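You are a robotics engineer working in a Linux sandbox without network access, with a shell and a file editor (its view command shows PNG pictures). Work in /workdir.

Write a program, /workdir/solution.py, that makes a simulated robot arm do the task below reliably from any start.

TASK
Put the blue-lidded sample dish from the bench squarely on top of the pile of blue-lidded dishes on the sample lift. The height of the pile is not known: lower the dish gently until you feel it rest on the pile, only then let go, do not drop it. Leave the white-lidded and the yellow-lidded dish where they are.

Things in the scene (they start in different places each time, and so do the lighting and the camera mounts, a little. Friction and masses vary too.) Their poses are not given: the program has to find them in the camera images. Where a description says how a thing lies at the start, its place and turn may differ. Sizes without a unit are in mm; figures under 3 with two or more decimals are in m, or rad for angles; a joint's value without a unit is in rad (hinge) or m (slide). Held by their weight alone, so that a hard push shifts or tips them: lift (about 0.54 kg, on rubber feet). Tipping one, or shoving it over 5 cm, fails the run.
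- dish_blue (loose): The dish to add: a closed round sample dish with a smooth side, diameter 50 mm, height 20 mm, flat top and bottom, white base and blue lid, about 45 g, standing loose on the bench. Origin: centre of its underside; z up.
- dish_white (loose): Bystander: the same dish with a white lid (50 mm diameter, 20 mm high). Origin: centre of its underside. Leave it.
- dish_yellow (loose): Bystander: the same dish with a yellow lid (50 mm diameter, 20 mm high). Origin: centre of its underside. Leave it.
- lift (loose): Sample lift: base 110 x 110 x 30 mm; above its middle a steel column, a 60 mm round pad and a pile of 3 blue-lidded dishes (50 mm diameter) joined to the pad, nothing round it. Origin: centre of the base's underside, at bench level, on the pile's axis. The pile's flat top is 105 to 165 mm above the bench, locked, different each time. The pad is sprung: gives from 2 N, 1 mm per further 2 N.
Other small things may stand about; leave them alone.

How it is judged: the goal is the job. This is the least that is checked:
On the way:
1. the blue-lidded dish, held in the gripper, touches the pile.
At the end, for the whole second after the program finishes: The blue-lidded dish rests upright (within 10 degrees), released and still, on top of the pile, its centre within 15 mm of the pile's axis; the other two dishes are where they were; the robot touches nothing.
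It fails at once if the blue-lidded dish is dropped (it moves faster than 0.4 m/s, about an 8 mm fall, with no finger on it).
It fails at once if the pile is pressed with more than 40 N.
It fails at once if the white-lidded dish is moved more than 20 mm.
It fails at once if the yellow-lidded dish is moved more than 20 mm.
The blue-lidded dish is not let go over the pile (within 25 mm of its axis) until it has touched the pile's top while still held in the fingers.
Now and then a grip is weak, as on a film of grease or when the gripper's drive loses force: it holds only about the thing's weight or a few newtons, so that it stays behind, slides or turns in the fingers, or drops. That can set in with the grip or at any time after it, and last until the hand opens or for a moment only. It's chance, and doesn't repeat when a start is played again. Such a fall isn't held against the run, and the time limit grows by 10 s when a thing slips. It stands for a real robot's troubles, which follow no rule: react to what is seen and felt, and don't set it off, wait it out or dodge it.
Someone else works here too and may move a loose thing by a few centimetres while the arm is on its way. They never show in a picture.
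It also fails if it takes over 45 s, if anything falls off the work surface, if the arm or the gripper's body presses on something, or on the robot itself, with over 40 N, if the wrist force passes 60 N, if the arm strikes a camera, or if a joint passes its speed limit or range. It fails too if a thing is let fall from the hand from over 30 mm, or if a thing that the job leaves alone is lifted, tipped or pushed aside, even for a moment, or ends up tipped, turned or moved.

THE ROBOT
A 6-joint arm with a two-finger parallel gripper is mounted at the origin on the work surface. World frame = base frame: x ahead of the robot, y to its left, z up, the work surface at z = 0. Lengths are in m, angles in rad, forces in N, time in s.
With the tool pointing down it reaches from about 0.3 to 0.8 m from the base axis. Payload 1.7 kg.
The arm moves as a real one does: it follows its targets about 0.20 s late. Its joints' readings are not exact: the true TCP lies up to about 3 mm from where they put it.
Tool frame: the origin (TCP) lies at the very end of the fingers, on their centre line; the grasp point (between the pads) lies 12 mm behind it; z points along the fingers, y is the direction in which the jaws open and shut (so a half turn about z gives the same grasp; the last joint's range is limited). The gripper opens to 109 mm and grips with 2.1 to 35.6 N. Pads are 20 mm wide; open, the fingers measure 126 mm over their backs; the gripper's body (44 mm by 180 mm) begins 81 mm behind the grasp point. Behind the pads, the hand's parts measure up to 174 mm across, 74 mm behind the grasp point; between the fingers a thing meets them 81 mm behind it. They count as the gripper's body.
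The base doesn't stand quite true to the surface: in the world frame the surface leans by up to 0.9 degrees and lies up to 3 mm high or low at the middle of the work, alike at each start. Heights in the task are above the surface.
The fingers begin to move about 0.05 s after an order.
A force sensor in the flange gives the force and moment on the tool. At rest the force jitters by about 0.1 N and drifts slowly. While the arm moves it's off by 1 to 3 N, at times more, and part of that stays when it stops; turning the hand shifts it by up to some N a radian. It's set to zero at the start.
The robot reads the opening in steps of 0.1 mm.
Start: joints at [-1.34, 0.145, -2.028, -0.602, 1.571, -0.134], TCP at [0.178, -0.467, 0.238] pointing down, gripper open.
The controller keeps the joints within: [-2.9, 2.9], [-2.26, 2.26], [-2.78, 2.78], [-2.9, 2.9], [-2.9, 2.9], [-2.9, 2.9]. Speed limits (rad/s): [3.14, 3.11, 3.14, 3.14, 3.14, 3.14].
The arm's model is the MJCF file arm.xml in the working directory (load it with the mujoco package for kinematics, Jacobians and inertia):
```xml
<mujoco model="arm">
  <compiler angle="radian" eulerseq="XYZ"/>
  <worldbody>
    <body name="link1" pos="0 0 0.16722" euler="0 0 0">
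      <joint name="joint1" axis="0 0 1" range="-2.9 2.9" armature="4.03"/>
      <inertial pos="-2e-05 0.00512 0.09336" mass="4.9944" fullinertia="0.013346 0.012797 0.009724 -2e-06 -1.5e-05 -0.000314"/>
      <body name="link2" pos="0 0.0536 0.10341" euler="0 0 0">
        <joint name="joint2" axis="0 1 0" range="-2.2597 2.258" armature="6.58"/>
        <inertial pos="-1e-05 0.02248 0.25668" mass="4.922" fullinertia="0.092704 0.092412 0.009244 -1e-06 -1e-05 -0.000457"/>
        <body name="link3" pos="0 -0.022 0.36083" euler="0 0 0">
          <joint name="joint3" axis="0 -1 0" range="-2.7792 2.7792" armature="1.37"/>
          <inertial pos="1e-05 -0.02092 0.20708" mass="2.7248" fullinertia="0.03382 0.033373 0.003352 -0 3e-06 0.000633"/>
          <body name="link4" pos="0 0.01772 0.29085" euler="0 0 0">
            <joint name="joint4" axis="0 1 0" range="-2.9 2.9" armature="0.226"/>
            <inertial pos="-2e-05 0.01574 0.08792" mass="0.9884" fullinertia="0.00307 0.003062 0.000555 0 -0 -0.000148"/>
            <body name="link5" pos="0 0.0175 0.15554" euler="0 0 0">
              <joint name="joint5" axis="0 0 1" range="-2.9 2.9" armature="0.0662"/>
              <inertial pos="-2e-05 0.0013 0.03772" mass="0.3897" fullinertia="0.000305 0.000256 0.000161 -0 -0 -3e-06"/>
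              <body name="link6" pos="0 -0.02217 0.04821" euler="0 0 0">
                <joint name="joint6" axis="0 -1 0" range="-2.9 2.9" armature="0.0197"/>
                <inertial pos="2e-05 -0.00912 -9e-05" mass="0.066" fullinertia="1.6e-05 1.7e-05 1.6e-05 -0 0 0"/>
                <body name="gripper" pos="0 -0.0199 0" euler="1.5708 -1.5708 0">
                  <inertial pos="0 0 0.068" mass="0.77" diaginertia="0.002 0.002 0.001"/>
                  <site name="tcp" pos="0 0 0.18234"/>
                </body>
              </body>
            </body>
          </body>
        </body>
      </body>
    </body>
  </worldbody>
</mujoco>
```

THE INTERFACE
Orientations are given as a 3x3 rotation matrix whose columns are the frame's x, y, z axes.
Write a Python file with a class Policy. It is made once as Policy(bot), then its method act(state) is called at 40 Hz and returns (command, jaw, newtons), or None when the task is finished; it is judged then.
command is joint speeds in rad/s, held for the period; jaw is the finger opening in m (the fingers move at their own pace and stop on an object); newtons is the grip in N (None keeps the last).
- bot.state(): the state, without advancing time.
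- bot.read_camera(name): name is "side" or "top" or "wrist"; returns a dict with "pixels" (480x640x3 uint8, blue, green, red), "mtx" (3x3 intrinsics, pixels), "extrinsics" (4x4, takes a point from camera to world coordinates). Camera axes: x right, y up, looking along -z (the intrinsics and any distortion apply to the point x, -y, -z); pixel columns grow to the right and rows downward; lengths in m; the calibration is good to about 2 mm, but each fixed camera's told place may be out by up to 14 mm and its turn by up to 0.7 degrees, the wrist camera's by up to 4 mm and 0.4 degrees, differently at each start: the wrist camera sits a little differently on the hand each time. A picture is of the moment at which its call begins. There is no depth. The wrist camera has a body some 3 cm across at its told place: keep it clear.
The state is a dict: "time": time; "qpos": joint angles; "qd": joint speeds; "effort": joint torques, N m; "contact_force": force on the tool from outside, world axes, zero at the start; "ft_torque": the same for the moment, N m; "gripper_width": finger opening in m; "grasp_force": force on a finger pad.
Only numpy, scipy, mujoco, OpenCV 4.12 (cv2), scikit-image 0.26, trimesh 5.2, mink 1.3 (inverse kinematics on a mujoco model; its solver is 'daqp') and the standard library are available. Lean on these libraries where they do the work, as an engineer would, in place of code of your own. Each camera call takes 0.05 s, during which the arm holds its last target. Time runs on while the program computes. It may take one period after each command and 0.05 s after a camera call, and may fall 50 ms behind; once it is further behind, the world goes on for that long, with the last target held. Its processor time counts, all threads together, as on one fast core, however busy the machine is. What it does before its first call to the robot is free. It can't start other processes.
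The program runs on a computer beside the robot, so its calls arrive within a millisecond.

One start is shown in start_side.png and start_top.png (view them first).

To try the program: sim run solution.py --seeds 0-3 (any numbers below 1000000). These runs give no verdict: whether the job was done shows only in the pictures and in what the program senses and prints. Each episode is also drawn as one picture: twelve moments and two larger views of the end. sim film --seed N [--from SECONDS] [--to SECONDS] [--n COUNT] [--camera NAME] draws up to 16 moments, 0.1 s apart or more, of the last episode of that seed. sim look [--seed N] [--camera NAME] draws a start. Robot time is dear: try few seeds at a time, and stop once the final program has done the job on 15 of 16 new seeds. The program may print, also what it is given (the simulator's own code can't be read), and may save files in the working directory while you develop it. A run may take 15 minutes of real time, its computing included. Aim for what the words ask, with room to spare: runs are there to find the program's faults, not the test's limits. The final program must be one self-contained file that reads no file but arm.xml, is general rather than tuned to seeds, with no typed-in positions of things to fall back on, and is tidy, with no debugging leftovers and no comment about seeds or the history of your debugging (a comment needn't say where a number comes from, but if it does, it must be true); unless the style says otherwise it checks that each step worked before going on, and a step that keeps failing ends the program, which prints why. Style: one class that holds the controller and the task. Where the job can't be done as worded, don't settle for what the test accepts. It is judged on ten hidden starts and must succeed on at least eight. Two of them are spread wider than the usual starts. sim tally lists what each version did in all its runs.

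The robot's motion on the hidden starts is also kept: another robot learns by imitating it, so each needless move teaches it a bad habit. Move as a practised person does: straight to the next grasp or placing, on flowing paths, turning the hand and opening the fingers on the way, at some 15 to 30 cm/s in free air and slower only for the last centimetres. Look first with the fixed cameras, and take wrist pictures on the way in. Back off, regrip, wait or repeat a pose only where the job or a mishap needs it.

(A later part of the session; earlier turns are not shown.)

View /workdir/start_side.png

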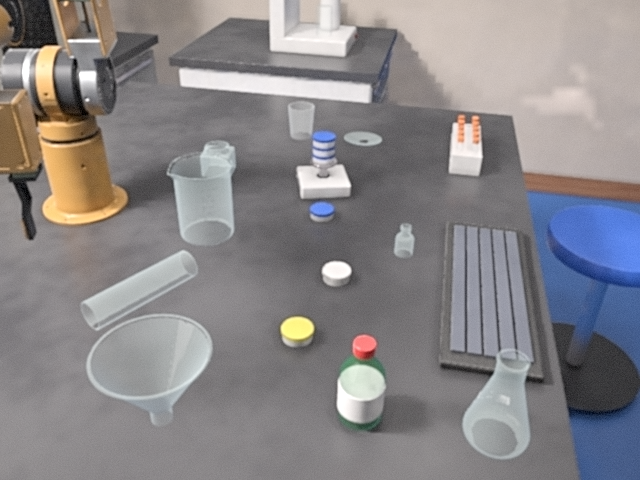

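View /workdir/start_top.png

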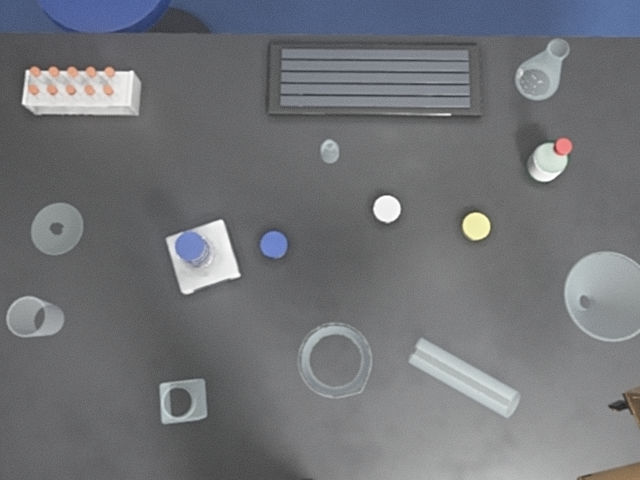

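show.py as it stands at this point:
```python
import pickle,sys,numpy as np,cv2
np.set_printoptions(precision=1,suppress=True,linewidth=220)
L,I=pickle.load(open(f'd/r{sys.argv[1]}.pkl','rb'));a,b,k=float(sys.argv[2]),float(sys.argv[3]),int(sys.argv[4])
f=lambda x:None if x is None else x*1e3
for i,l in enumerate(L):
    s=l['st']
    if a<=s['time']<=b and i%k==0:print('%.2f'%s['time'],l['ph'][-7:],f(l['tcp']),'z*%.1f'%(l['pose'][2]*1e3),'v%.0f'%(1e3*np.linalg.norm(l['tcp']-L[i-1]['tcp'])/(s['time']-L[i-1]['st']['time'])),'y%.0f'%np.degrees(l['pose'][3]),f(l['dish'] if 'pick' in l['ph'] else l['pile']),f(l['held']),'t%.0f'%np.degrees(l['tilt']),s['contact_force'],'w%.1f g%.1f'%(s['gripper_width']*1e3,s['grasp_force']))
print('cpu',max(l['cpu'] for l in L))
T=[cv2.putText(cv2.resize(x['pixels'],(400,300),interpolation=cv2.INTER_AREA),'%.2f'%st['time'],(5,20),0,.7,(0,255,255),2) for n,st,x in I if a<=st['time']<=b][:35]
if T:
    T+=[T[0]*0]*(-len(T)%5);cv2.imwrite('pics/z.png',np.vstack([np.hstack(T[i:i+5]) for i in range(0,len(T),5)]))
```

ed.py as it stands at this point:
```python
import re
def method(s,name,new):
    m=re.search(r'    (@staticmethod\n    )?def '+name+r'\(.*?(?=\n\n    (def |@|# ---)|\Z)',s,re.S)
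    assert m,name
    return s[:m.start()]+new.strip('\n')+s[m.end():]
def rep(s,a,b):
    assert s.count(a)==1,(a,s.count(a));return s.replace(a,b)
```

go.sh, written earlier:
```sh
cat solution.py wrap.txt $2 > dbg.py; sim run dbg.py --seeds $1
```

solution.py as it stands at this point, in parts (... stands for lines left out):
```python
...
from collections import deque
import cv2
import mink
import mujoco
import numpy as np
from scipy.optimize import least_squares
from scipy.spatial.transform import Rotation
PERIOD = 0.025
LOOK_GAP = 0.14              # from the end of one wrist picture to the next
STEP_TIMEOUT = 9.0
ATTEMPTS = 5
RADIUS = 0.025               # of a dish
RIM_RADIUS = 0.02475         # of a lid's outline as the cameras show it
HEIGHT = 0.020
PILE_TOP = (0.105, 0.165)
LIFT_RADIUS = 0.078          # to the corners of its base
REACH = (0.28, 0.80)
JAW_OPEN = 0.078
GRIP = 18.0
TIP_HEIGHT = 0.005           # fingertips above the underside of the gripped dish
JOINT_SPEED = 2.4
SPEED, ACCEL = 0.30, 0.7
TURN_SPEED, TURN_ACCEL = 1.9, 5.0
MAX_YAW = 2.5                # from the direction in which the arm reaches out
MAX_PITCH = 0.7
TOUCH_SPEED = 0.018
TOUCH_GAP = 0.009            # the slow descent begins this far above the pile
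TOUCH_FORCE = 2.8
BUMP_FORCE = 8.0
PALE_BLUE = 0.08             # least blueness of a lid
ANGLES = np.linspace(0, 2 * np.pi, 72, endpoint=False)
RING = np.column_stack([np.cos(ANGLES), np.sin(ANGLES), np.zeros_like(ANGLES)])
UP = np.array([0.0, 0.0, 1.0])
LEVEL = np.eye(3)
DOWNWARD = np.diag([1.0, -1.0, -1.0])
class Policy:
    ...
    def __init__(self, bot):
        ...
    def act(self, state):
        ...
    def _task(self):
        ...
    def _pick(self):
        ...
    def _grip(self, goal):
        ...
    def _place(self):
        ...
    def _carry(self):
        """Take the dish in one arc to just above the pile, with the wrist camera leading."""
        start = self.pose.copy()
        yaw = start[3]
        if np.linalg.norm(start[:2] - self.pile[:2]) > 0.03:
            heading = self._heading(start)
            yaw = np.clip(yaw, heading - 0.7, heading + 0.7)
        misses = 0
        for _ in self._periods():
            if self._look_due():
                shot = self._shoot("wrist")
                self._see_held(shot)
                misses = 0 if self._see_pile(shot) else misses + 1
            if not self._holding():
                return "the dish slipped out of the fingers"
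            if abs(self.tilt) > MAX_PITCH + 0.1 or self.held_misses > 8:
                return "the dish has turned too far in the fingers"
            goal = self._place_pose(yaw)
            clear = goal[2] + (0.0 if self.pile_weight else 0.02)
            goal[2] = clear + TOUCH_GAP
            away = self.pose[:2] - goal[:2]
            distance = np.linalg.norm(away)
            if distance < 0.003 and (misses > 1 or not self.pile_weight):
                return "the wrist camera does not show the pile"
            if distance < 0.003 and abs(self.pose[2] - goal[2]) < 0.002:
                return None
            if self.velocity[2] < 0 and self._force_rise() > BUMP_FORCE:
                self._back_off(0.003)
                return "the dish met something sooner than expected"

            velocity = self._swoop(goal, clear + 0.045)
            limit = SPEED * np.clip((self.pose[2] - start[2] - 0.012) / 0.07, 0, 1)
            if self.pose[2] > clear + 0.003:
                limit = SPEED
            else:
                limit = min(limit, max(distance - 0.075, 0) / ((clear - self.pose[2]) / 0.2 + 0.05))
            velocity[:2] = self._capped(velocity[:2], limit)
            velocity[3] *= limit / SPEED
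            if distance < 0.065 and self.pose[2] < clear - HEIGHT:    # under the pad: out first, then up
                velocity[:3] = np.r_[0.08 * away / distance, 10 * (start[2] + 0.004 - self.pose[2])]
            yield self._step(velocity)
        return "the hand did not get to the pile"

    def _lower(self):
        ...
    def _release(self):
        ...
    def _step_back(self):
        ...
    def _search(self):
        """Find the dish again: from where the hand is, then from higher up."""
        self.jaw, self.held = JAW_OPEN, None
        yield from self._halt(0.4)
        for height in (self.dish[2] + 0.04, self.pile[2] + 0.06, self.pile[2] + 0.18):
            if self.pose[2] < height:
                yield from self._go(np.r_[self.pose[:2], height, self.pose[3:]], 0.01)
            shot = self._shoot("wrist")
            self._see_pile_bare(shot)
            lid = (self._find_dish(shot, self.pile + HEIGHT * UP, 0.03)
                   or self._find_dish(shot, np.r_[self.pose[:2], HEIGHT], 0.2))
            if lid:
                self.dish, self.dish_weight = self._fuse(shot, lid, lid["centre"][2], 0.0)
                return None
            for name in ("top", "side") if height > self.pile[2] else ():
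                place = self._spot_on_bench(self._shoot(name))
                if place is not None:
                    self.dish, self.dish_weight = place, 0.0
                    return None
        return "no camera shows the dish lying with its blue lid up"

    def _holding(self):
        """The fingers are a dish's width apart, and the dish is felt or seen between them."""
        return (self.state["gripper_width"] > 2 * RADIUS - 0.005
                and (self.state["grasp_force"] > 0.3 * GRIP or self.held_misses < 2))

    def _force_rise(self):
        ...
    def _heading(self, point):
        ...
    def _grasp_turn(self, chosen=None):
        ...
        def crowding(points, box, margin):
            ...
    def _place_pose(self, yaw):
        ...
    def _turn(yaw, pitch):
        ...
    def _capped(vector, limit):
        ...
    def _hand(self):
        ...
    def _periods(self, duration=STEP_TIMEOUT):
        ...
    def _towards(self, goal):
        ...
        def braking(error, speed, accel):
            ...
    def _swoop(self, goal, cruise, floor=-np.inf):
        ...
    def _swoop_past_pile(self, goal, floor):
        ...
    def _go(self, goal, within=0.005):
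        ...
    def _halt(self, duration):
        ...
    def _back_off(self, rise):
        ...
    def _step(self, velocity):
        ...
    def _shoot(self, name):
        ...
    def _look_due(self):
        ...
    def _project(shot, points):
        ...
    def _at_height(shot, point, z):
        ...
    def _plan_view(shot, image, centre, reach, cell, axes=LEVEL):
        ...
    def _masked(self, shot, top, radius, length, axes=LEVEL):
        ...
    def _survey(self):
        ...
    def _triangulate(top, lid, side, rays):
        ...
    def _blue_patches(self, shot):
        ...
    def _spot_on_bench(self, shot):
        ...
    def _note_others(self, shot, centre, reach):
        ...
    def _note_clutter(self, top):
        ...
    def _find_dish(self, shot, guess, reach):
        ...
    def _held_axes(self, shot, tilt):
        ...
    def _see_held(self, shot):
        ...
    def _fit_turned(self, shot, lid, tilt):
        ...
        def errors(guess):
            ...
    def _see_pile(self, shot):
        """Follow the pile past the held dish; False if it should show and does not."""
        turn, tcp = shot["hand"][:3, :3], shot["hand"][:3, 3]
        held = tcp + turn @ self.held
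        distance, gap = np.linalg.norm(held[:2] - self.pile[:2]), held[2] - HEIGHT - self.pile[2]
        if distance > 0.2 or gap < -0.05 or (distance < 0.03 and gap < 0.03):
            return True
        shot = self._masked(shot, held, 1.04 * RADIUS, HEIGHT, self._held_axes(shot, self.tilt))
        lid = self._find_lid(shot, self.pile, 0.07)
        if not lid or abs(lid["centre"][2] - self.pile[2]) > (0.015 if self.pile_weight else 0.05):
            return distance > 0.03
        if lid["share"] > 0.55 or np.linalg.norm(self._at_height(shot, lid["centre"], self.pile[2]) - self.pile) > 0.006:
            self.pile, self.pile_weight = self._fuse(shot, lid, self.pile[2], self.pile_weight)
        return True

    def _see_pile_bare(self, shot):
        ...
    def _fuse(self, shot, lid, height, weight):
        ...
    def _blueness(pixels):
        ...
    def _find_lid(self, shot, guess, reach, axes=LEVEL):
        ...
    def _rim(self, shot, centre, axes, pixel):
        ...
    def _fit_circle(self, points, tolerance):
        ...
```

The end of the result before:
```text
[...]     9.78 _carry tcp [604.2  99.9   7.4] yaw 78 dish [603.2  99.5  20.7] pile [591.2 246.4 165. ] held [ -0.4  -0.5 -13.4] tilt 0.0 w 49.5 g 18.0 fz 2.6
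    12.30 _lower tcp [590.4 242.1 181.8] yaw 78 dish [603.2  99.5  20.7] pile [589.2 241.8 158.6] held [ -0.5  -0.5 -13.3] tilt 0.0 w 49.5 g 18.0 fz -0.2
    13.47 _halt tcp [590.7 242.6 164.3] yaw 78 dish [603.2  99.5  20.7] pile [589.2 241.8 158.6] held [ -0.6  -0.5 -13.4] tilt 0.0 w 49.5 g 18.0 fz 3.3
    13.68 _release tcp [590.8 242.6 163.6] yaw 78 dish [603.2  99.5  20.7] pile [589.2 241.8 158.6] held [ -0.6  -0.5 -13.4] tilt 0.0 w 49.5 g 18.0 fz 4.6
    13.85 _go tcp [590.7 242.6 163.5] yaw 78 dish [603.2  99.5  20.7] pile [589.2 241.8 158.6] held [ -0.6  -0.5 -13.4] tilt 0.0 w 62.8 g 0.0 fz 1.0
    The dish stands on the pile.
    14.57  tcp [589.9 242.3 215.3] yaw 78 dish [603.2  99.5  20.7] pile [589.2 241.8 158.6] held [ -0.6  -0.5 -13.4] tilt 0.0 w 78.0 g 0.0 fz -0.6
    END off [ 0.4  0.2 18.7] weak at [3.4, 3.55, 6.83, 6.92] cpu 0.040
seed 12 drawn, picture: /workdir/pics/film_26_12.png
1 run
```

```bash
cd /workdir; python - <<'E'
s=open('wrap.txt').read()
s=s.replace("if r is None: pickle.dump((s.L,s.I),","if r is None: pickle.dump((s.L,[(n,a,{**{k:v for k,v in x.items() if k!='visible'},'pixels':x['pixels'] if len(s.I)<50 else cv2.imencode('.jpg',x['pixels'],[1,97])[1]}) for n,a,x in s.I]),")
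open('wrap.txt','w').write(s)
s=open('show.py').read()
s=s.replace("f=lambda","for n,_,x in I:\n    if x['pixels'].ndim<3:x['pixels']=cv2.imdecode(x['pixels'],1)\nf=lambda",1)
open('show.py','w').write(s)
E
rm d/r55264.pkl; sim film --seed 12 --from 6.6 --to 7.7 --n 12 --camera side
```

```text
picture: /workdir/pics/part_0_12.png
```

View /workdir/pics/part_0_12.png

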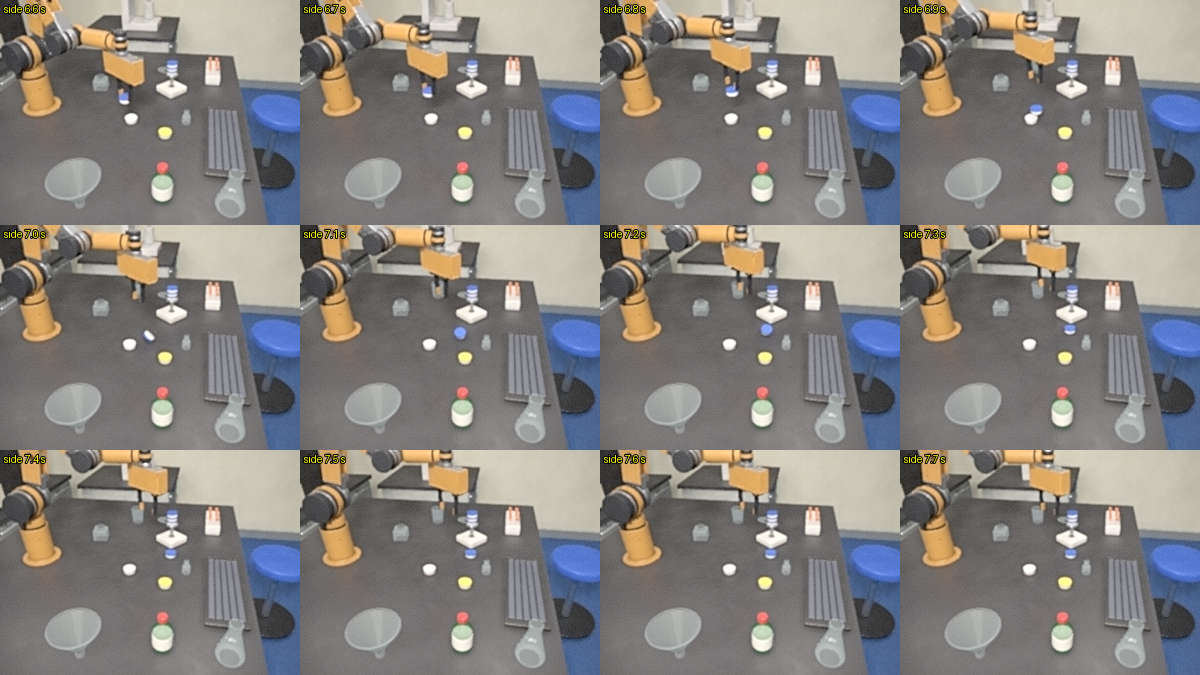

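```bash
cd /workdir; (cat inj.txt; echo "DROP=lambda s,l: np.linalg.norm(l['tcp'][:2]-s.pile[:2])<.088") > i1.txt
(cat inj.txt; echo "DROP=lambda s,l: 'lower' in l['ph']") > i2.txt
cat > i3.txt <<'E'

_Q=Policy
class Policy(_Q):
    def _grasp_turn(s,c=None): return super()._grasp_turn(c)[0],PITCH
    def _grip(s,g):
        r=yield from super()._grip(g);s.tilt=0.0;return r
PITCH=0.35
E
cat > i4.txt <<'E'

_Q=Policy
class Policy(_Q):
    moved=False
    def _see_pile(s,shot):
        t=shot['hand'][:3,3];d=np.array([np.cos(s.pose[3]),np.sin(s.pose[3]),0])
        if not s.moved and np.linalg.norm(t[:2]-s.pile[:2])<.06:
            s.moved=True;s.until=s.state['time']+.5;s.pile=s.pile+.03*d;print('SHIFT',s.state['time'])
        if s.moved and s.state['time']<s.until: return True
        return super()._see_pile(shot)
E
for k in 1 2 3 4; do sh go.sh $((12+k)) i$k.txt | cut -c1-190; done
```

```text
seed 13: ran (10.02 s)
  peaks (forces smoothed over 0.04 s; joint_speed as a share of its limit): {'wrist_N': 2.79, 'joint_speed': 0.4}; upsets: ['dish_blue was moved 32 mm at 1.5 s']
  printed:
    tag 43450
    0.00 _pick tcp [ 178.3 -466.6  237.7] yaw -69 dish [ 540.9 -144.4   20. ] pile [617.7 372.3 159.3] held None tilt 0.0 w 108.7 g 0.0 fz 0.0
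    3.17 _grip tcp [ 509.6 -179.1   14.4] yaw 68 dish [ 510.3 -179.8   25. ] pile [617.7 372.3 159.3] held None tilt 0.0 w 78.0 g 0.0 fz 0.2
    3.52 _carry tcp [ 511.2 -179.9   11.4] yaw 68 dish [ 510.3 -179.8   25. ] pile [617.7 372.3 159.3] held [ -0.1   1.6 -14. ] tilt 0.0 w 49.4 g 18.0 fz 2.8
    INJECT 6.225 [0.59723499 0.27752673 0.23624578]
    Trying again: the dish slipped out of the fingers
    6.53 _halt tcp [602.  334.9 220.5] yaw 68 dish [ 510.3 -179.8   25. ] pile [606.1 362.  150.1] held None tilt 0.0 w 47.6 g 0.0 fz -0.5
    7.00 _go tcp [603.8 353.7 211.3] yaw 68 dish [ 510.3 -179.8   25. ] pile [606.3 362.1 151.2] held None tilt 0.0 w 77.0 g 0.0 fz 0.2
    8.15 _halt tcp [603.7 354.  327.2] yaw 68 dish [ 510.3 -179.8   25. ] pile [606.1 362.2 151. ] held None tilt 0.0 w 78.0 g 0.0 fz 0.3
    Stopped: no camera shows the dish lying with its blue lid up
    8.62  tcp [603.4 353.9 329.7] yaw 68 dish [ 510.3 -179.8   25. ] pile [606.1 362.2 151. ] held None tilt 0.0 w 78.0 g 0.0 fz -0.2
    END off [ 0.  -0.2 -1. ] weak at [6.3, 6.45] cpu 0.114
seed 13 drawn, picture: /workdir/pics/film_27_13.png
1 run
seed 14: ran (11.1 s)
  peaks (forces smoothed over 0.04 s; joint_speed as a share of its limit): {'wrist_N': 5.05, 'joint_speed': 0.4}
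  printed:
    tag 1427
    0.00 _pick tcp [ 178.3 -466.6  237.7] yaw -69 dish [ 412.6 -220.1   20. ] pile [496.4  85.  146.1] held None tilt 0.0 w 108.7 g 0.0 fz 0.0
    2.85 _grip tcp [ 410.6 -232.5   15.2] yaw 61 dish [ 410.8 -232.6   24.4] pile [496.4  85.  146.1] held None tilt 0.0 w 78.0 g 0.0 fz -0.1
    3.15 _carry tcp [ 411.6 -233.2   11. ] yaw 61 dish [ 410.8 -232.6   24.4] pile [496.4  85.  146.1] held [ -0.3   0.5 -13.1] tilt 0.0 w 49.5 g 18.0 fz 3.6
    Trying again: the dish slipped out of the fingers
    3.55 _halt tcp [ 413.  -232.8   31.4] yaw 61 dish [ 410.8 -232.6   24.4] pile [496.4  85.  146.1] held None tilt 0.0 w 45.7 g 0.0 fz -1.5
    4.00 _pick tcp [ 419.5 -213.6   85. ] yaw 61 dish [ 412.7 -233.4   24.2] pile [496.4  85.  146.1] held None tilt 0.0 w 62.4 g 0.0 fz 0.3
    5.17 _grip tcp [ 413.  -233.6   15. ] yaw 62 dish [ 413.  -234.1   24.2] pile [496.4  85.  146.1] held None tilt 0.0 w 78.0 g 0.0 fz 0.0
    5.47 _carry tcp [ 413.8 -234.7   10.8] yaw 62 dish [ 413.  -234.1   24.2] pile [496.4  85.  146.1] held [ -0.    0.5 -13.6] tilt 0.0 w 49.5 g 18.0 fz 3.5
    8.20 _lower tcp [493.4  67.7 184. ] yaw 62 dish [ 413.  -234.1   24.2] pile [493.3  67.7 160.7] held [ -0.2   0.6 -13.2] tilt 0.0 w 49.5 g 18.0 fz -0.6
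    INJECT 8.2 [0.49337454 0.06770296 0.18395669]
    8.55 _halt tcp [494.   68.1 177.8] yaw 62 dish [ 413.  -234.1   24.2] pile [493.3  67.7 160.7] held [ 0.6  0.7 -2.4] tilt 0.0 w 48.0 g 18.0 fz 3.3
    8.75 _release tcp [494.1  68.1 176.9] yaw 62 dish [ 413.  -234.1   24.2] pile [493.3  67.7 160.7] held [ 0.6  0.7 -2.4] tilt 0.0 w 48.1 g 18.0 fz 5.3
    8.93 _go tcp [493.7  68.1 176.6] yaw 62 dish [ 413.  -234.1   24.2] pile [493.3  67.7 160.7] held [ 0.6  0.7 -2.4] tilt 0.0 w 61.4 g 0.0 fz 0.3
    The dish stands on the pile.
    9.65  tcp [492.7  68.1 228.6] yaw 62 dish [ 413.  -234.1   24.2] pile [493.3  67.7 160.7] held [ 0.6  0.7 -2.4] tilt 0.0 w 78.0 g 0.0 fz -0.2
    END off [ 1.3  0.6 19.2] weak at [3.33, 3.48, 8.35, 8.45] cpu 0.036
seed 14 drawn, picture: /workdir/pics/film_28_14.png
1 run
seed 15: ran (12.57 s)
  peaks (forces smoothed over 0.04 s; joint_speed as a share of its limit): {'wrist_N': 7.27, 'joint_speed': 0.32}
  printed:
    tag 19809
    0.00 _pick tcp [ 178.3 -466.6  237.7] yaw -69 dish [589.4 -66.2  20. ] pile [584.9 193.5 130.9] held None tilt 0.0 w 108.7 g 0.0 fz 0.0
    3.58 _grip tcp [588.6 -66.5  16.3] yaw 17 dish [586.3 -67.6  25.4] pile [584.9 193.5 130.9] held None tilt 0.0 w 78.0 g 0.0 fz 0.8
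    3.88 _carry tcp [587.9 -66.4  12.3] yaw 17 dish [586.3 -67.6  25.4] pile [584.9 193.5 130.9] held [-7.3 -3.9 -9.7] tilt 18.8 w 49.3 g 18.0 fz 5.0
    Trying again: the dish slipped out of the fingers
    4.28 _halt tcp [586.2 -66.9  30.7] yaw 21 dish [586.3 -67.6  25.4] pile [584.9 193.5 130.9] held None tilt 18.8 w 39.3 g 0.0 fz -0.2
    4.75 _pick tcp [585.9 -45.8  83.2] yaw 22 dish [574.8 -65.3  25.9] pile [584.9 193.5 130.9] held None tilt 18.8 w 61.4 g 0.0 fz 0.2
    6.03 _grip tcp [577.8 -65.5  15.8] yaw 11 dish [576.9 -65.9  25.4] pile [584.9 193.5 130.9] held None tilt 18.8 w 78.0 g 0.0 fz 1.2
    6.33 _carry tcp [578.  -66.   12.1] yaw 11 dish [576.9 -65.9  25.4] pile [584.9 193.5 130.9] held [ -5.5  -4.2 -11.9] tilt 19.3 w 49.3 g 18.0 fz 5.9
    8.85 _lower tcp [582.1 188.7 164.9] yaw 48 dish [576.9 -65.9  25.4] pile [577.1 189.2 139. ] held [-6.7 -3.9 -9.8] tilt 19.3 w 49.3 g 18.0 fz 0.4
    10.03 _halt tcp [582.9 189.1 146.3] yaw 48 dish [576.9 -65.9  25.4] pile [577.1 189.2 139. ] held [-6.7 -3.9 -9.8] tilt 19.3 w 49.3 g 18.0 fz 3.7
    10.22 _release tcp [582.9 189.2 145.6] yaw 48 dish [576.9 -65.9  25.4] pile [577.1 189.2 139. ] held [-6.7 -3.9 -9.8] tilt 19.3 w 49.3 g 18.0 fz 5.1
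    10.40 _go tcp [582.9 189.1 145.5] yaw 48 dish [576.9 -65.9  25.4] pile [577.1 189.2 139. ] held [-6.7 -3.9 -9.8] tilt 19.3 w 62.6 g 0.0 fz 1.1
    The dish stands on the pile.
    11.12  tcp [582.4 189.  197.2] yaw 48 dish [576.9 -65.9  25.4] pile [577.1 189.2 139. ] held [-6.7 -3.9 -9.8] tilt 19.3 w 78.0 g 0.0 fz 0.5
    END off [ 1.1  1.4 21. ] weak at [4.15, 4.25] cpu 0.078
seed 15 drawn, picture: /workdir/pics/film_29_15.png
1 run
seed 16: ran (12.57 s)
  peaks (forces smoothed over 0.04 s; joint_speed as a share of its limit): {'wrist_N': 4.29, 'joint_speed': 0.4}; upsets: ['dish_blue was moved 20 mm at 1.1 s']
  printed:
    tag 52094
    0.00 _pick tcp [ 178.3 -466.6  237.7] yaw -69 dish [ 452.5 -329.3   20. ] pile [536.7 183.  110.1] held None tilt 0.0 w 108.7 g 0.0 fz 0.0
    2.92 _grip tcp [ 476.7 -323.5   14.5] yaw 67 dish [ 476.4 -323.5   24. ] pile [536.7 183.  110.1] held None tilt 0.0 w 78.0 g 0.0 fz 0.3
    3.23 _carry tcp [ 477.3 -324.    10.7] yaw 67 dish [ 476.4 -323.5   24. ] pile [536.7 183.  110.1] held [  0.   -0.8 -13.3] tilt 0.0 w 49.5 g 18.0 fz 3.0
    SHIFT 6.075
    Looking again: the wrist camera does not show the pile
    6.83 _go tcp [551.2 214.4 151.9] yaw 67 dish [ 476.4 -323.5   24. ] pile [551.  217.4 116.7] held [  0.4  -0.7 -14.6] tilt 0.0 w 49.5 g 18.0 fz -0.1
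    7.65 _carry tcp [527.3 158.6 184.8] yaw 67 dish [ 476.4 -323.5   24. ] pile [539.7 189.2 116.6] held [  0.4  -0.7 -14.6] tilt 0.0 w 49.5 g 18.0 fz -0.8
    8.80 _lower tcp [541.4 188.5 140.4] yaw 67 dish [ 476.4 -323.5   24. ] pile [539.7 189.3 117.1] held [  0.3  -0.7 -14.7] tilt 0.0 w 49.5 g 18.0 fz -0.5
    10.03 _halt tcp [541.3 189.2 120.7] yaw 67 dish [ 476.4 -323.5   24. ] pile [539.7 189.3 117.1] held [  0.1  -0.6 -14.3] tilt 0.0 w 49.5 g 18.0 fz 3.5
    10.22 _release tcp [541.4 189.2 119.9] yaw 67 dish [ 476.4 -323.5   24. ] pile [539.7 189.3 117.1] held [  0.1  -0.6 -14.3] tilt 0.0 w 49.5 g 18.0 fz 4.5
    10.40 _go tcp [541.3 189.2 119.8] yaw 67 dish [ 476.4 -323.5   24. ] pile [539.7 189.3 117.1] held [  0.1  -0.6 -14.3] tilt 0.0 w 62.8 g 0.0 fz 0.3
    The dish stands on the pile.
    11.12  tcp [540.2 188.9 171.6] yaw 67 dish [ 476.4 -323.5   24. ] pile [539.7 189.3 117.1] held [  0.1  -0.6 -14.3] tilt 0.0 w 78.0 g 0.0 fz -0.1
    END off [ 0.8  0.3 18.4] weak at [] cpu 0.075
seed 16 drawn, picture: /workdir/pics/film_30_16.png
1 run
```

```bash
cd /workdir; python show.py 43450 6.1 9 40
```

View /workdir/pics/z.png

```text
6.30 /_carry [598.5 291.9 235.8] z*219.1 v185 y68 [605.4 363.2 148.7] [ -0.5   1.8 -13.3] t0 [ 3.6 -1.5  0.4] w50.6 g0.0
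7.60 rch/_go [603.2 353.7 236.2] z*287.0 v214 y68 [606.3 362.1 151.2] None t0 [ 2.7 -2.6  0.7] w78.0 g0.0
cpu 0.11437856299999982
```

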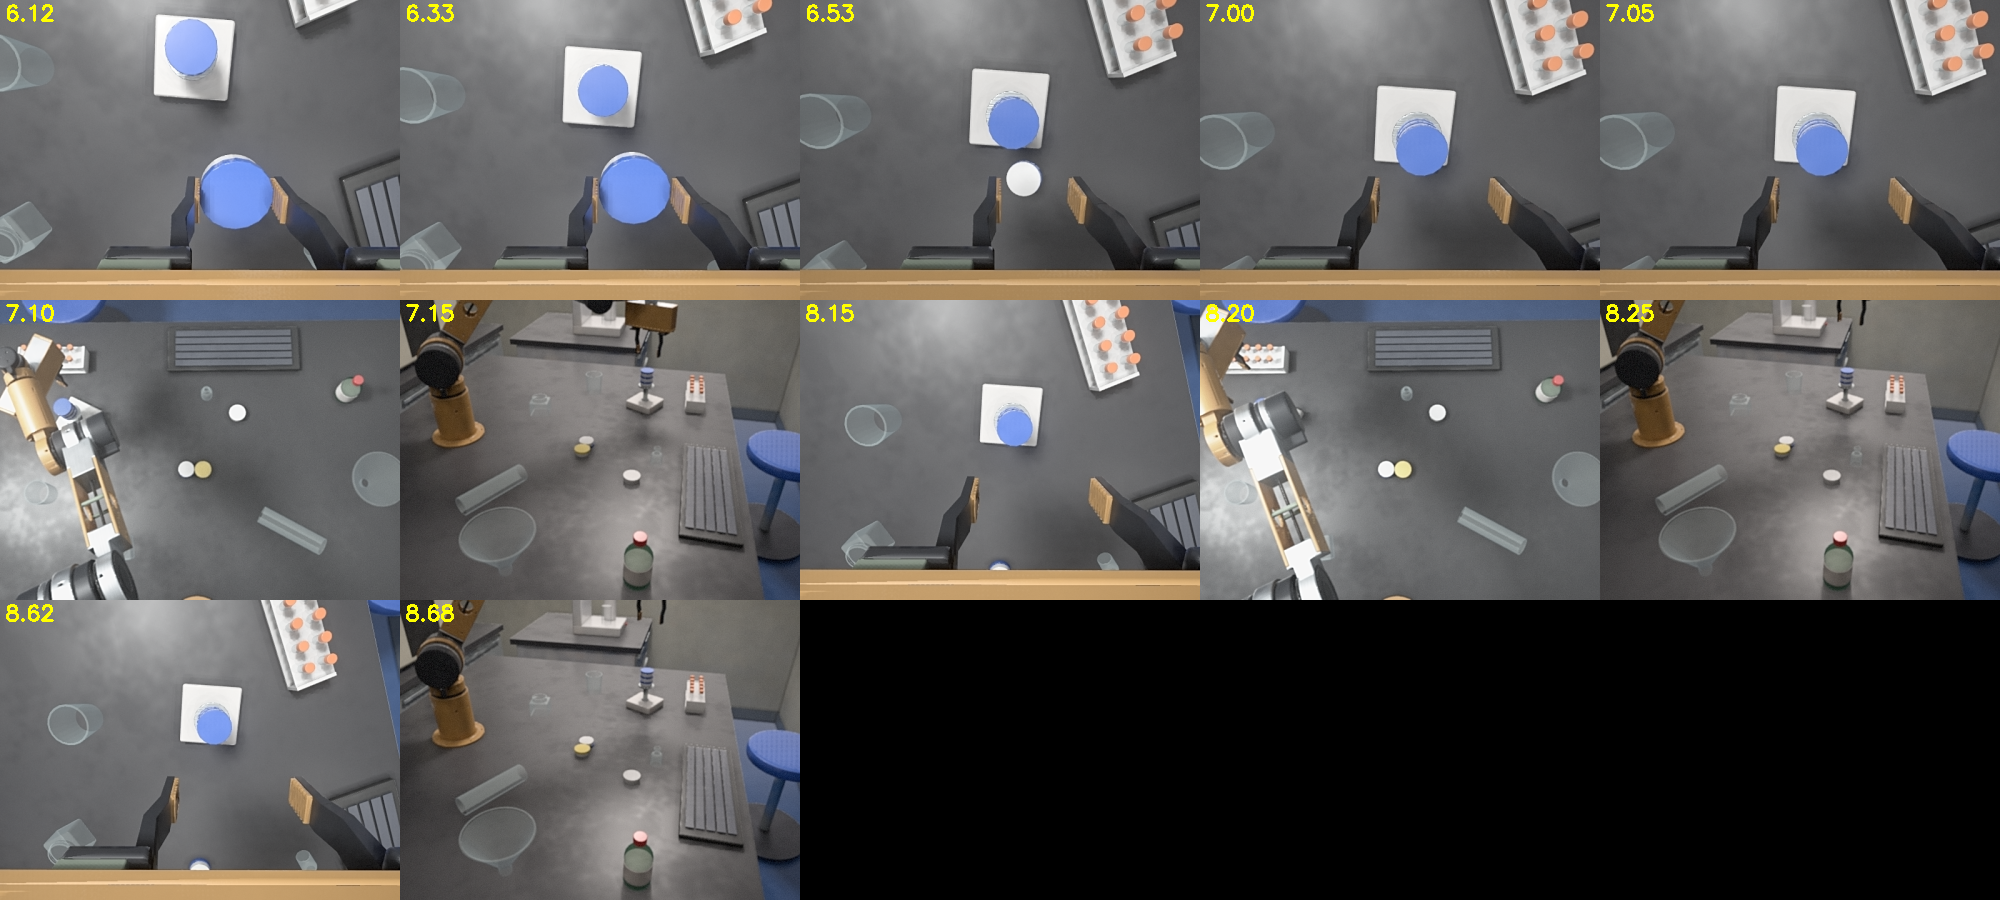

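```bash
cd /workdir; cat > e5.py <<'E'
from ed import *
s=open('solution.py').read()
s=rep(s,'''                misses = 0 if self._see_pile(shot) else misses + 1
''','''                seen = self._see_pile(shot)
                if seen is not None:
                    misses = 0 if seen else misses + 1
''')
s=rep(s,'''False if it should show and does not."""''','''True if it is seen, False if it should be and is not, else None."""''')
s=rep(s,'''gap < 0.03):
            return True''','''gap < 0.03):
            return None''')
s=rep(s,"            return distance > 0.03\n","            return False if distance < 0.03 else None\n")
s=rep(s,'''            if abs(self.tilt) > MAX_PITCH + 0.1 or self.held_misses > 8:
                return "the dish has turned too far in the fingers"
''','''            if abs(self.tilt) > MAX_PITCH + 0.1 or self.held_misses > 8:
                return "the dish's lid is no longer seen facing up in the fingers"
''')
s=rep(s,'> 0.3 * GRIP or self.held_misses < 2','> 0.5 or self.held_misses < 2')
s=rep(s,'''            lid = (self._find_dish(shot, self.pile + HEIGHT * UP, 0.03)
                   or''','''            over_pile = self.pile_weight and np.linalg.norm(self.pose[:2] - self.pile[:2]) < 0.06
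            lid = (over_pile and self._find_dish(shot, self.pile + HEIGHT * UP, 0.03)
                   or''')
open('solution.py','w').write(s)
E
python e5.py
python - <<'E'
import pickle,glob,numpy as np
for fn in glob.glob('d/r*.pkl'):
    L,_=pickle.load(open(fn,'rb'));f=np.array([l['st']['contact_force'][2] for l in L])
    r=[(f[i]-np.median(f[max(0,i-19):i+1]),L[i]['ph'].split('/')[-1]) for i in range(len(f))]
    print(fn,{k:round(max(x for x,p in r if p==k),1) for k in('_pick','_grip','_carry')})
E
(sed 's/fired+.15/fired+.3/' inj.txt; echo "DROP=lambda s,l: np.linalg.norm(l['tcp'][:2]-s.pile[:2])<.006 and l['tcp'][2]<s.pile[2]+.035") > i1.txt
cat > i2.txt <<'E'

_Q=Policy
class Policy(_Q):
    first=True
    def _lower(s):
        if not s.first: return (yield from super()._lower())
        s.first=False;d=np.array([np.cos(s.pose[3]),np.sin(s.pose[3]),0])
        yield from s._go(np.r_[s.pose[:3]-.059*d,s.pose[3:]],.002)
        yield from s._go(np.r_[s.pose[:2],max(.075,s.pile[2]-.075),s.pose[3:]],.002)
        s.jaw=.06;yield from s._halt(.4)
        yield from s._go(np.r_[s.pose[:2],s.pile[2]+.05,s.pose[3:]],.004)
        s.held_misses=3
        return "INJECT base"
E
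(cat inj.txt; cat <<'E'
DROP=lambda s,l: l['tcp'][2]>.07
_R=Policy
class Policy(_R):
    def _find_dish(s,shot,g,reach): return None if reach>.1 else super()._find_dish(shot,g,reach)
E
) > i3.txt
for k in 1 2 3; do sh go.sh $((16+k)) i$k.txt | cut -c1-190; done
```

```text
d/r1427.pkl {'_pick': np.float64(2.6), '_grip': np.float64(1.9), '_carry': np.float64(5.3)}
seed 17: ran (11.7 s)
  peaks (forces smoothed over 0.04 s; joint_speed as a share of its limit): {'wrist_N': 5.07, 'joint_speed': 0.4}
  printed:
    tag 35623
    0.00 _pick tcp [ 178.3 -466.6  237.7] yaw -69 dish [446. 102.  20.] pile [657.8 129.9 127.8] held None tilt 0.0 w 108.7 g 0.0 fz 0.0
    3.73 _grip tcp [460.8  91.2  11.7] yaw -7 dish [460.8  91.3  22.5] pile [657.8 129.9 127.8] held None tilt 0.0 w 78.0 g 0.0 fz 0.3
    4.03 _carry tcp [461.8  91.4   8.8] yaw -7 dish [460.8  91.3  22.5] pile [657.8 129.9 127.8] held [ -0.4  -1.1 -14.1] tilt 0.0 w 49.4 g 18.0 fz 2.1
    INJECT 6.1 [0.66456879 0.11778353 0.175779  ]
    6.53 _lower tcp [667.6 116.8 163.2] yaw -7 dish [460.8  91.3  22.5] pile [666.3 117.9 141.1] held [-1.8 -4.7  0.4] tilt 0.0 w 47.6 g 0.0 fz 0.2
    Trying again: the dish slipped out of the fingers
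    6.55 _halt tcp [667.7 116.8 163.3] yaw -7 dish [460.8  91.3  22.5] pile [666.3 117.9 141.1] held None tilt 0.0 w 44.2 g 0.0 fz 0.5
    6.95 _pick tcp [667.5 115.1 169.5] yaw -7 dish [666.6 121.9 163.1] pile [666.3 117.9 141.1] held None tilt 0.0 w 76.9 g 0.0 fz -0.6
    7.62 _grip tcp [667.3 121.1 153.1] yaw -7 dish [666.8 121.9 163.3] pile [666.3 117.9 141.1] held None tilt 0.0 w 78.0 g 0.0 fz 0.9
    7.92 _carry tcp [667.6 121.9 150.1] yaw -7 dish [666.8 121.9 163.3] pile [666.3 117.9 141.1] held [ -0.3  -1.  -13.6] tilt 0.0 w 49.4 g 18.0 fz 2.0
    8.12 _lower tcp [667.6 121.9 150.1] yaw -7 dish [666.8 121.9 163.3] pile [666.3 117.9 141.1] held [ -0.3  -1.  -13.6] tilt 0.0 w 49.4 g 18.0 fz 2.5
    9.12 _halt tcp [668.  117.  149.2] yaw -7 dish [666.8 121.9 163.3] pile [666.3 117.9 141.1] held [ -0.5  -1.  -13.5] tilt 0.0 w 49.4 g 18.0 fz 3.7
    9.38 _release tcp [668.1 117.  148.5] yaw -7 dish [666.8 121.9 163.3] pile [666.3 117.9 141.1] held [ -0.5  -1.  -13.5] tilt 0.0 w 49.4 g 18.0 fz 5.8
    9.55 _go tcp [667.8 117.  148.1] yaw -7 dish [666.8 121.9 163.3] pile [666.3 117.9 141.1] held [ -0.5  -1.  -13.5] tilt 0.0 w 62.7 g 0.0 fz 0.8
    The dish stands on the pile.
    10.25  tcp [666.7 116.9 199.9] yaw -7 dish [666.8 121.9 163.3] pile [666.3 117.9 141.1] held [ -0.5  -1.  -13.5] tilt 0.0 w 78.0 g 0.0 fz -0.0
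    END off [ 0.5  0.2 20.9] weak at [6.17, 6.33, 6.42] cpu 0.033
seed 17 drawn, picture: /workdir/pics/film_31_17.png
1 run
seed 18: ran (14.25 s)
  peaks (forces smoothed over 0.04 s; joint_speed as a share of its limit): {'wrist_N': 1.73, 'joint_speed': 0.39}; upsets: ['dish_blue was moved 35 mm at 2.3 s']
  printed:
    tag 30289
    0.00 _pick tcp [ 178.3 -466.6  237.7] yaw -69 dish [689.3 -94.3  20. ] pile [532.8 256.4 157.1] held None tilt 0.0 w 108.7 g 0.0 fz 0.0
    3.85 _grip tcp [714.6 -84.5  14.9] yaw 1 dish [714.  -84.6  24. ] pile [532.8 256.4 157.1] held None tilt 0.0 w 78.0 g 0.0 fz 0.9
    4.15 _carry tcp [715.  -84.6  10.9] yaw 1 dish [714.  -84.6  24. ] pile [532.8 256.4 157.1] held [ -0.5   0.2 -13.7] tilt 0.0 w 49.4 g 18.0 fz 1.6
    7.25 _go tcp [532.1 254.7 164.9] yaw 78 dish [714.  -84.6  24. ] pile [531.5 254.4 142.9] held [ -0.2   0.1 -13.9] tilt 0.0 w 49.4 g 18.0 fz 0.2
    9.38 _halt tcp [520.  197.5  76.7] yaw 78 dish [714.  -84.6  24. ] pile [531.5 254.4 142.9] held [ -0.2   0.1 -13.9] tilt 0.0 w 49.4 g 18.0 fz 0.3
    9.78 _go tcp [520.  197.1  76. ] yaw 78 dish [714.  -84.6  24. ] pile [531.5 254.4 142.9] held [ -0.2   0.1 -13.9] tilt 0.0 w 60.0 g 0.0 fz 0.8
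    Trying again: INJECT base
    10.85 _halt tcp [519.1 196.9 189.4] yaw 78 dish [714.  -84.6  24. ] pile [531.5 254.4 142.9] held None tilt 0.0 w 60.0 g 0.0 fz 0.3
    11.25 _go tcp [519.6 197.1 193.3] yaw 78 dish [714.  -84.6  24. ] pile [531.6 255.1 144.2] held None tilt 0.0 w 77.9 g 0.0 fz 0.0
    12.38 _halt tcp [519.7 197.1 319.9] yaw 78 dish [714.  -84.6  24. ] pile [530.8 255.2 144.2] held None tilt 0.0 w 78.0 g 0.0 fz -0.7
    Stopped: no camera shows the dish lying with its blue lid up
    12.85  tcp [519.4 197.  321.5] yaw 78 dish [714.  -84.6  24. ] pile [530.8 255.2 144.2] held None tilt 0.0 w 78.0 g 0.0 fz -0.9
    END off [-0.   0.2  0.3] weak at [9.45, 9.55, 9.65, 9.75, 9.85, 9.95, 10.05, 10.15, 10.25, 10.35, 10.45, 10.55, 10.65, 10.75] cpu 0.058
seed 18 drawn, picture: /workdir/pics/film_32_18.png
1 run
seed 19: ran (15.76 s, 0.06 s of it while the program computed)
  peaks (forces smoothed over 0.04 s; joint_speed as a share of its limit): {'wrist_N': 12.09, 'joint_speed': 0.43}
  printed:
    tag 77136
    0.00 _pick tcp [ 178.3 -466.6  237.7] yaw -69 dish [ 582.  -250.3   20. ] pile [642.  244.3 127. ] held None tilt 0.0 w 108.7 g 0.0 fz 0.0
    3.17 _grip tcp [ 566.6 -266.7   10. ] yaw 68 dish [ 565.6 -267.8   20. ] pile [642.  244.3 127. ] held None tilt 0.0 w 78.0 g 0.0 fz 0.1
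    3.48 _carry tcp [ 566.9 -267.3    6.7] yaw 68 dish [ 565.6 -267.8   20. ] pile [642.  244.3 127. ] held [ -1.   -2.  -14.5] tilt 0.0 w 49.7 g 18.0 fz 2.1
    INJECT 4.175 [ 0.5707462  -0.24897191  0.07180522]
    Trying again: the dish slipped out of the fingers
    4.47 _halt tcp [ 582.5 -178.   134.4] yaw 68 dish [ 565.6 -267.8   20. ] pile [642.  244.3 127. ] held None tilt 0.0 w 47.6 g 0.0 fz -0.8
    4.95 _pick tcp [592.3 -96.  187.7] yaw 69 dish [ 597.7 -203.8   20. ] pile [642.  244.3 127. ] held None tilt 0.0 w 77.0 g 0.0 fz -0.7
    6.97 _grip tcp [ 582.  -223.2    9. ] yaw 70 dish [ 581.9 -222.9   18.1] pile [642.  244.3 127. ] held None tilt 0.0 w 78.0 g 0.0 fz -0.4
    7.28 _carry tcp [ 582.8 -223.6    4.9] yaw 70 dish [ 581.9 -222.9   18.1] pile [642.  244.3 127. ] held [  1.2  -1.9 -15.9] tilt 0.0 w 49.7 g 18.0 fz 2.6
    10.75 _lower tcp [630.7 225.7 133. ] yaw 70 dish [ 581.9 -222.9   18.1] pile [629.3 223.5 112.5] held [  1.4  -2.  -16.6] tilt 0.0 w 49.7 g 18.0 fz -1.3
    11.18 _halt tcp [632.7 223.1 127.4] yaw 70 dish [ 581.9 -222.9   18.1] pile [629.3 223.5 112.5] held [  1.6  -2.  -17. ] tilt 0.0 w 49.7 g 18.0 fz 10.5
    11.38 _release tcp [632.8 223.  126.8] yaw 70 dish [ 581.9 -222.9   18.1] pile [629.3 223.5 112.5] held [  1.6  -2.  -17. ] tilt 0.0 w 49.7 g 18.0 fz 11.3
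    11.55 _go tcp [632.4 222.3 126. ] yaw 70 dish [ 581.9 -222.9   18.1] pile [629.3 223.5 112.5] held [  1.6  -2.  -17. ] tilt 0.0 w 63.0 g 0.0 fz 0.0
    Trying again: the dish does not stand squarely on the pile
    12.25 _halt tcp [630.9 221.6 179.9] yaw 70 dish [ 581.9 -222.9   18.1] pile [629.3 223.5 112.5] held None tilt 0.0 w 78.0 g 0.0 fz -1.0
    12.80 _go tcp [631.1 221.6 181.7] yaw 70 dish [ 581.9 -222.9   18.1] pile [629.3 223.5 112.5] held None tilt 0.0 w 78.0 g 0.0 fz -1.2
    13.85 _halt tcp [631.2 221.6 289.7] yaw 70 dish [ 581.9 -222.9   18.1] pile [629.3 223.5 112.5] held None tilt 0.0 w 78.0 g 0.0 fz -0.6
    Stopped: no camera shows the dish lying with its blue lid up
    14.30  tcp [631.  221.3 291.1] yaw 70 dish [ 581.9 -222.9   18.1] pile [629.3 223.5 112.5] held None tilt 0.0 w 78.0 g 0.0 fz -0.7
    END off [ 1.8  2.7 35.3] weak at [4.25, 4.4] cpu 0.083
seed 19 drawn, picture: /workdir/pics/film_33_19.png
1 run
Traceback (most recent call last):
  File "<stdin>", line 5, in <module>
ValueError: max() iterable argument is empty
```

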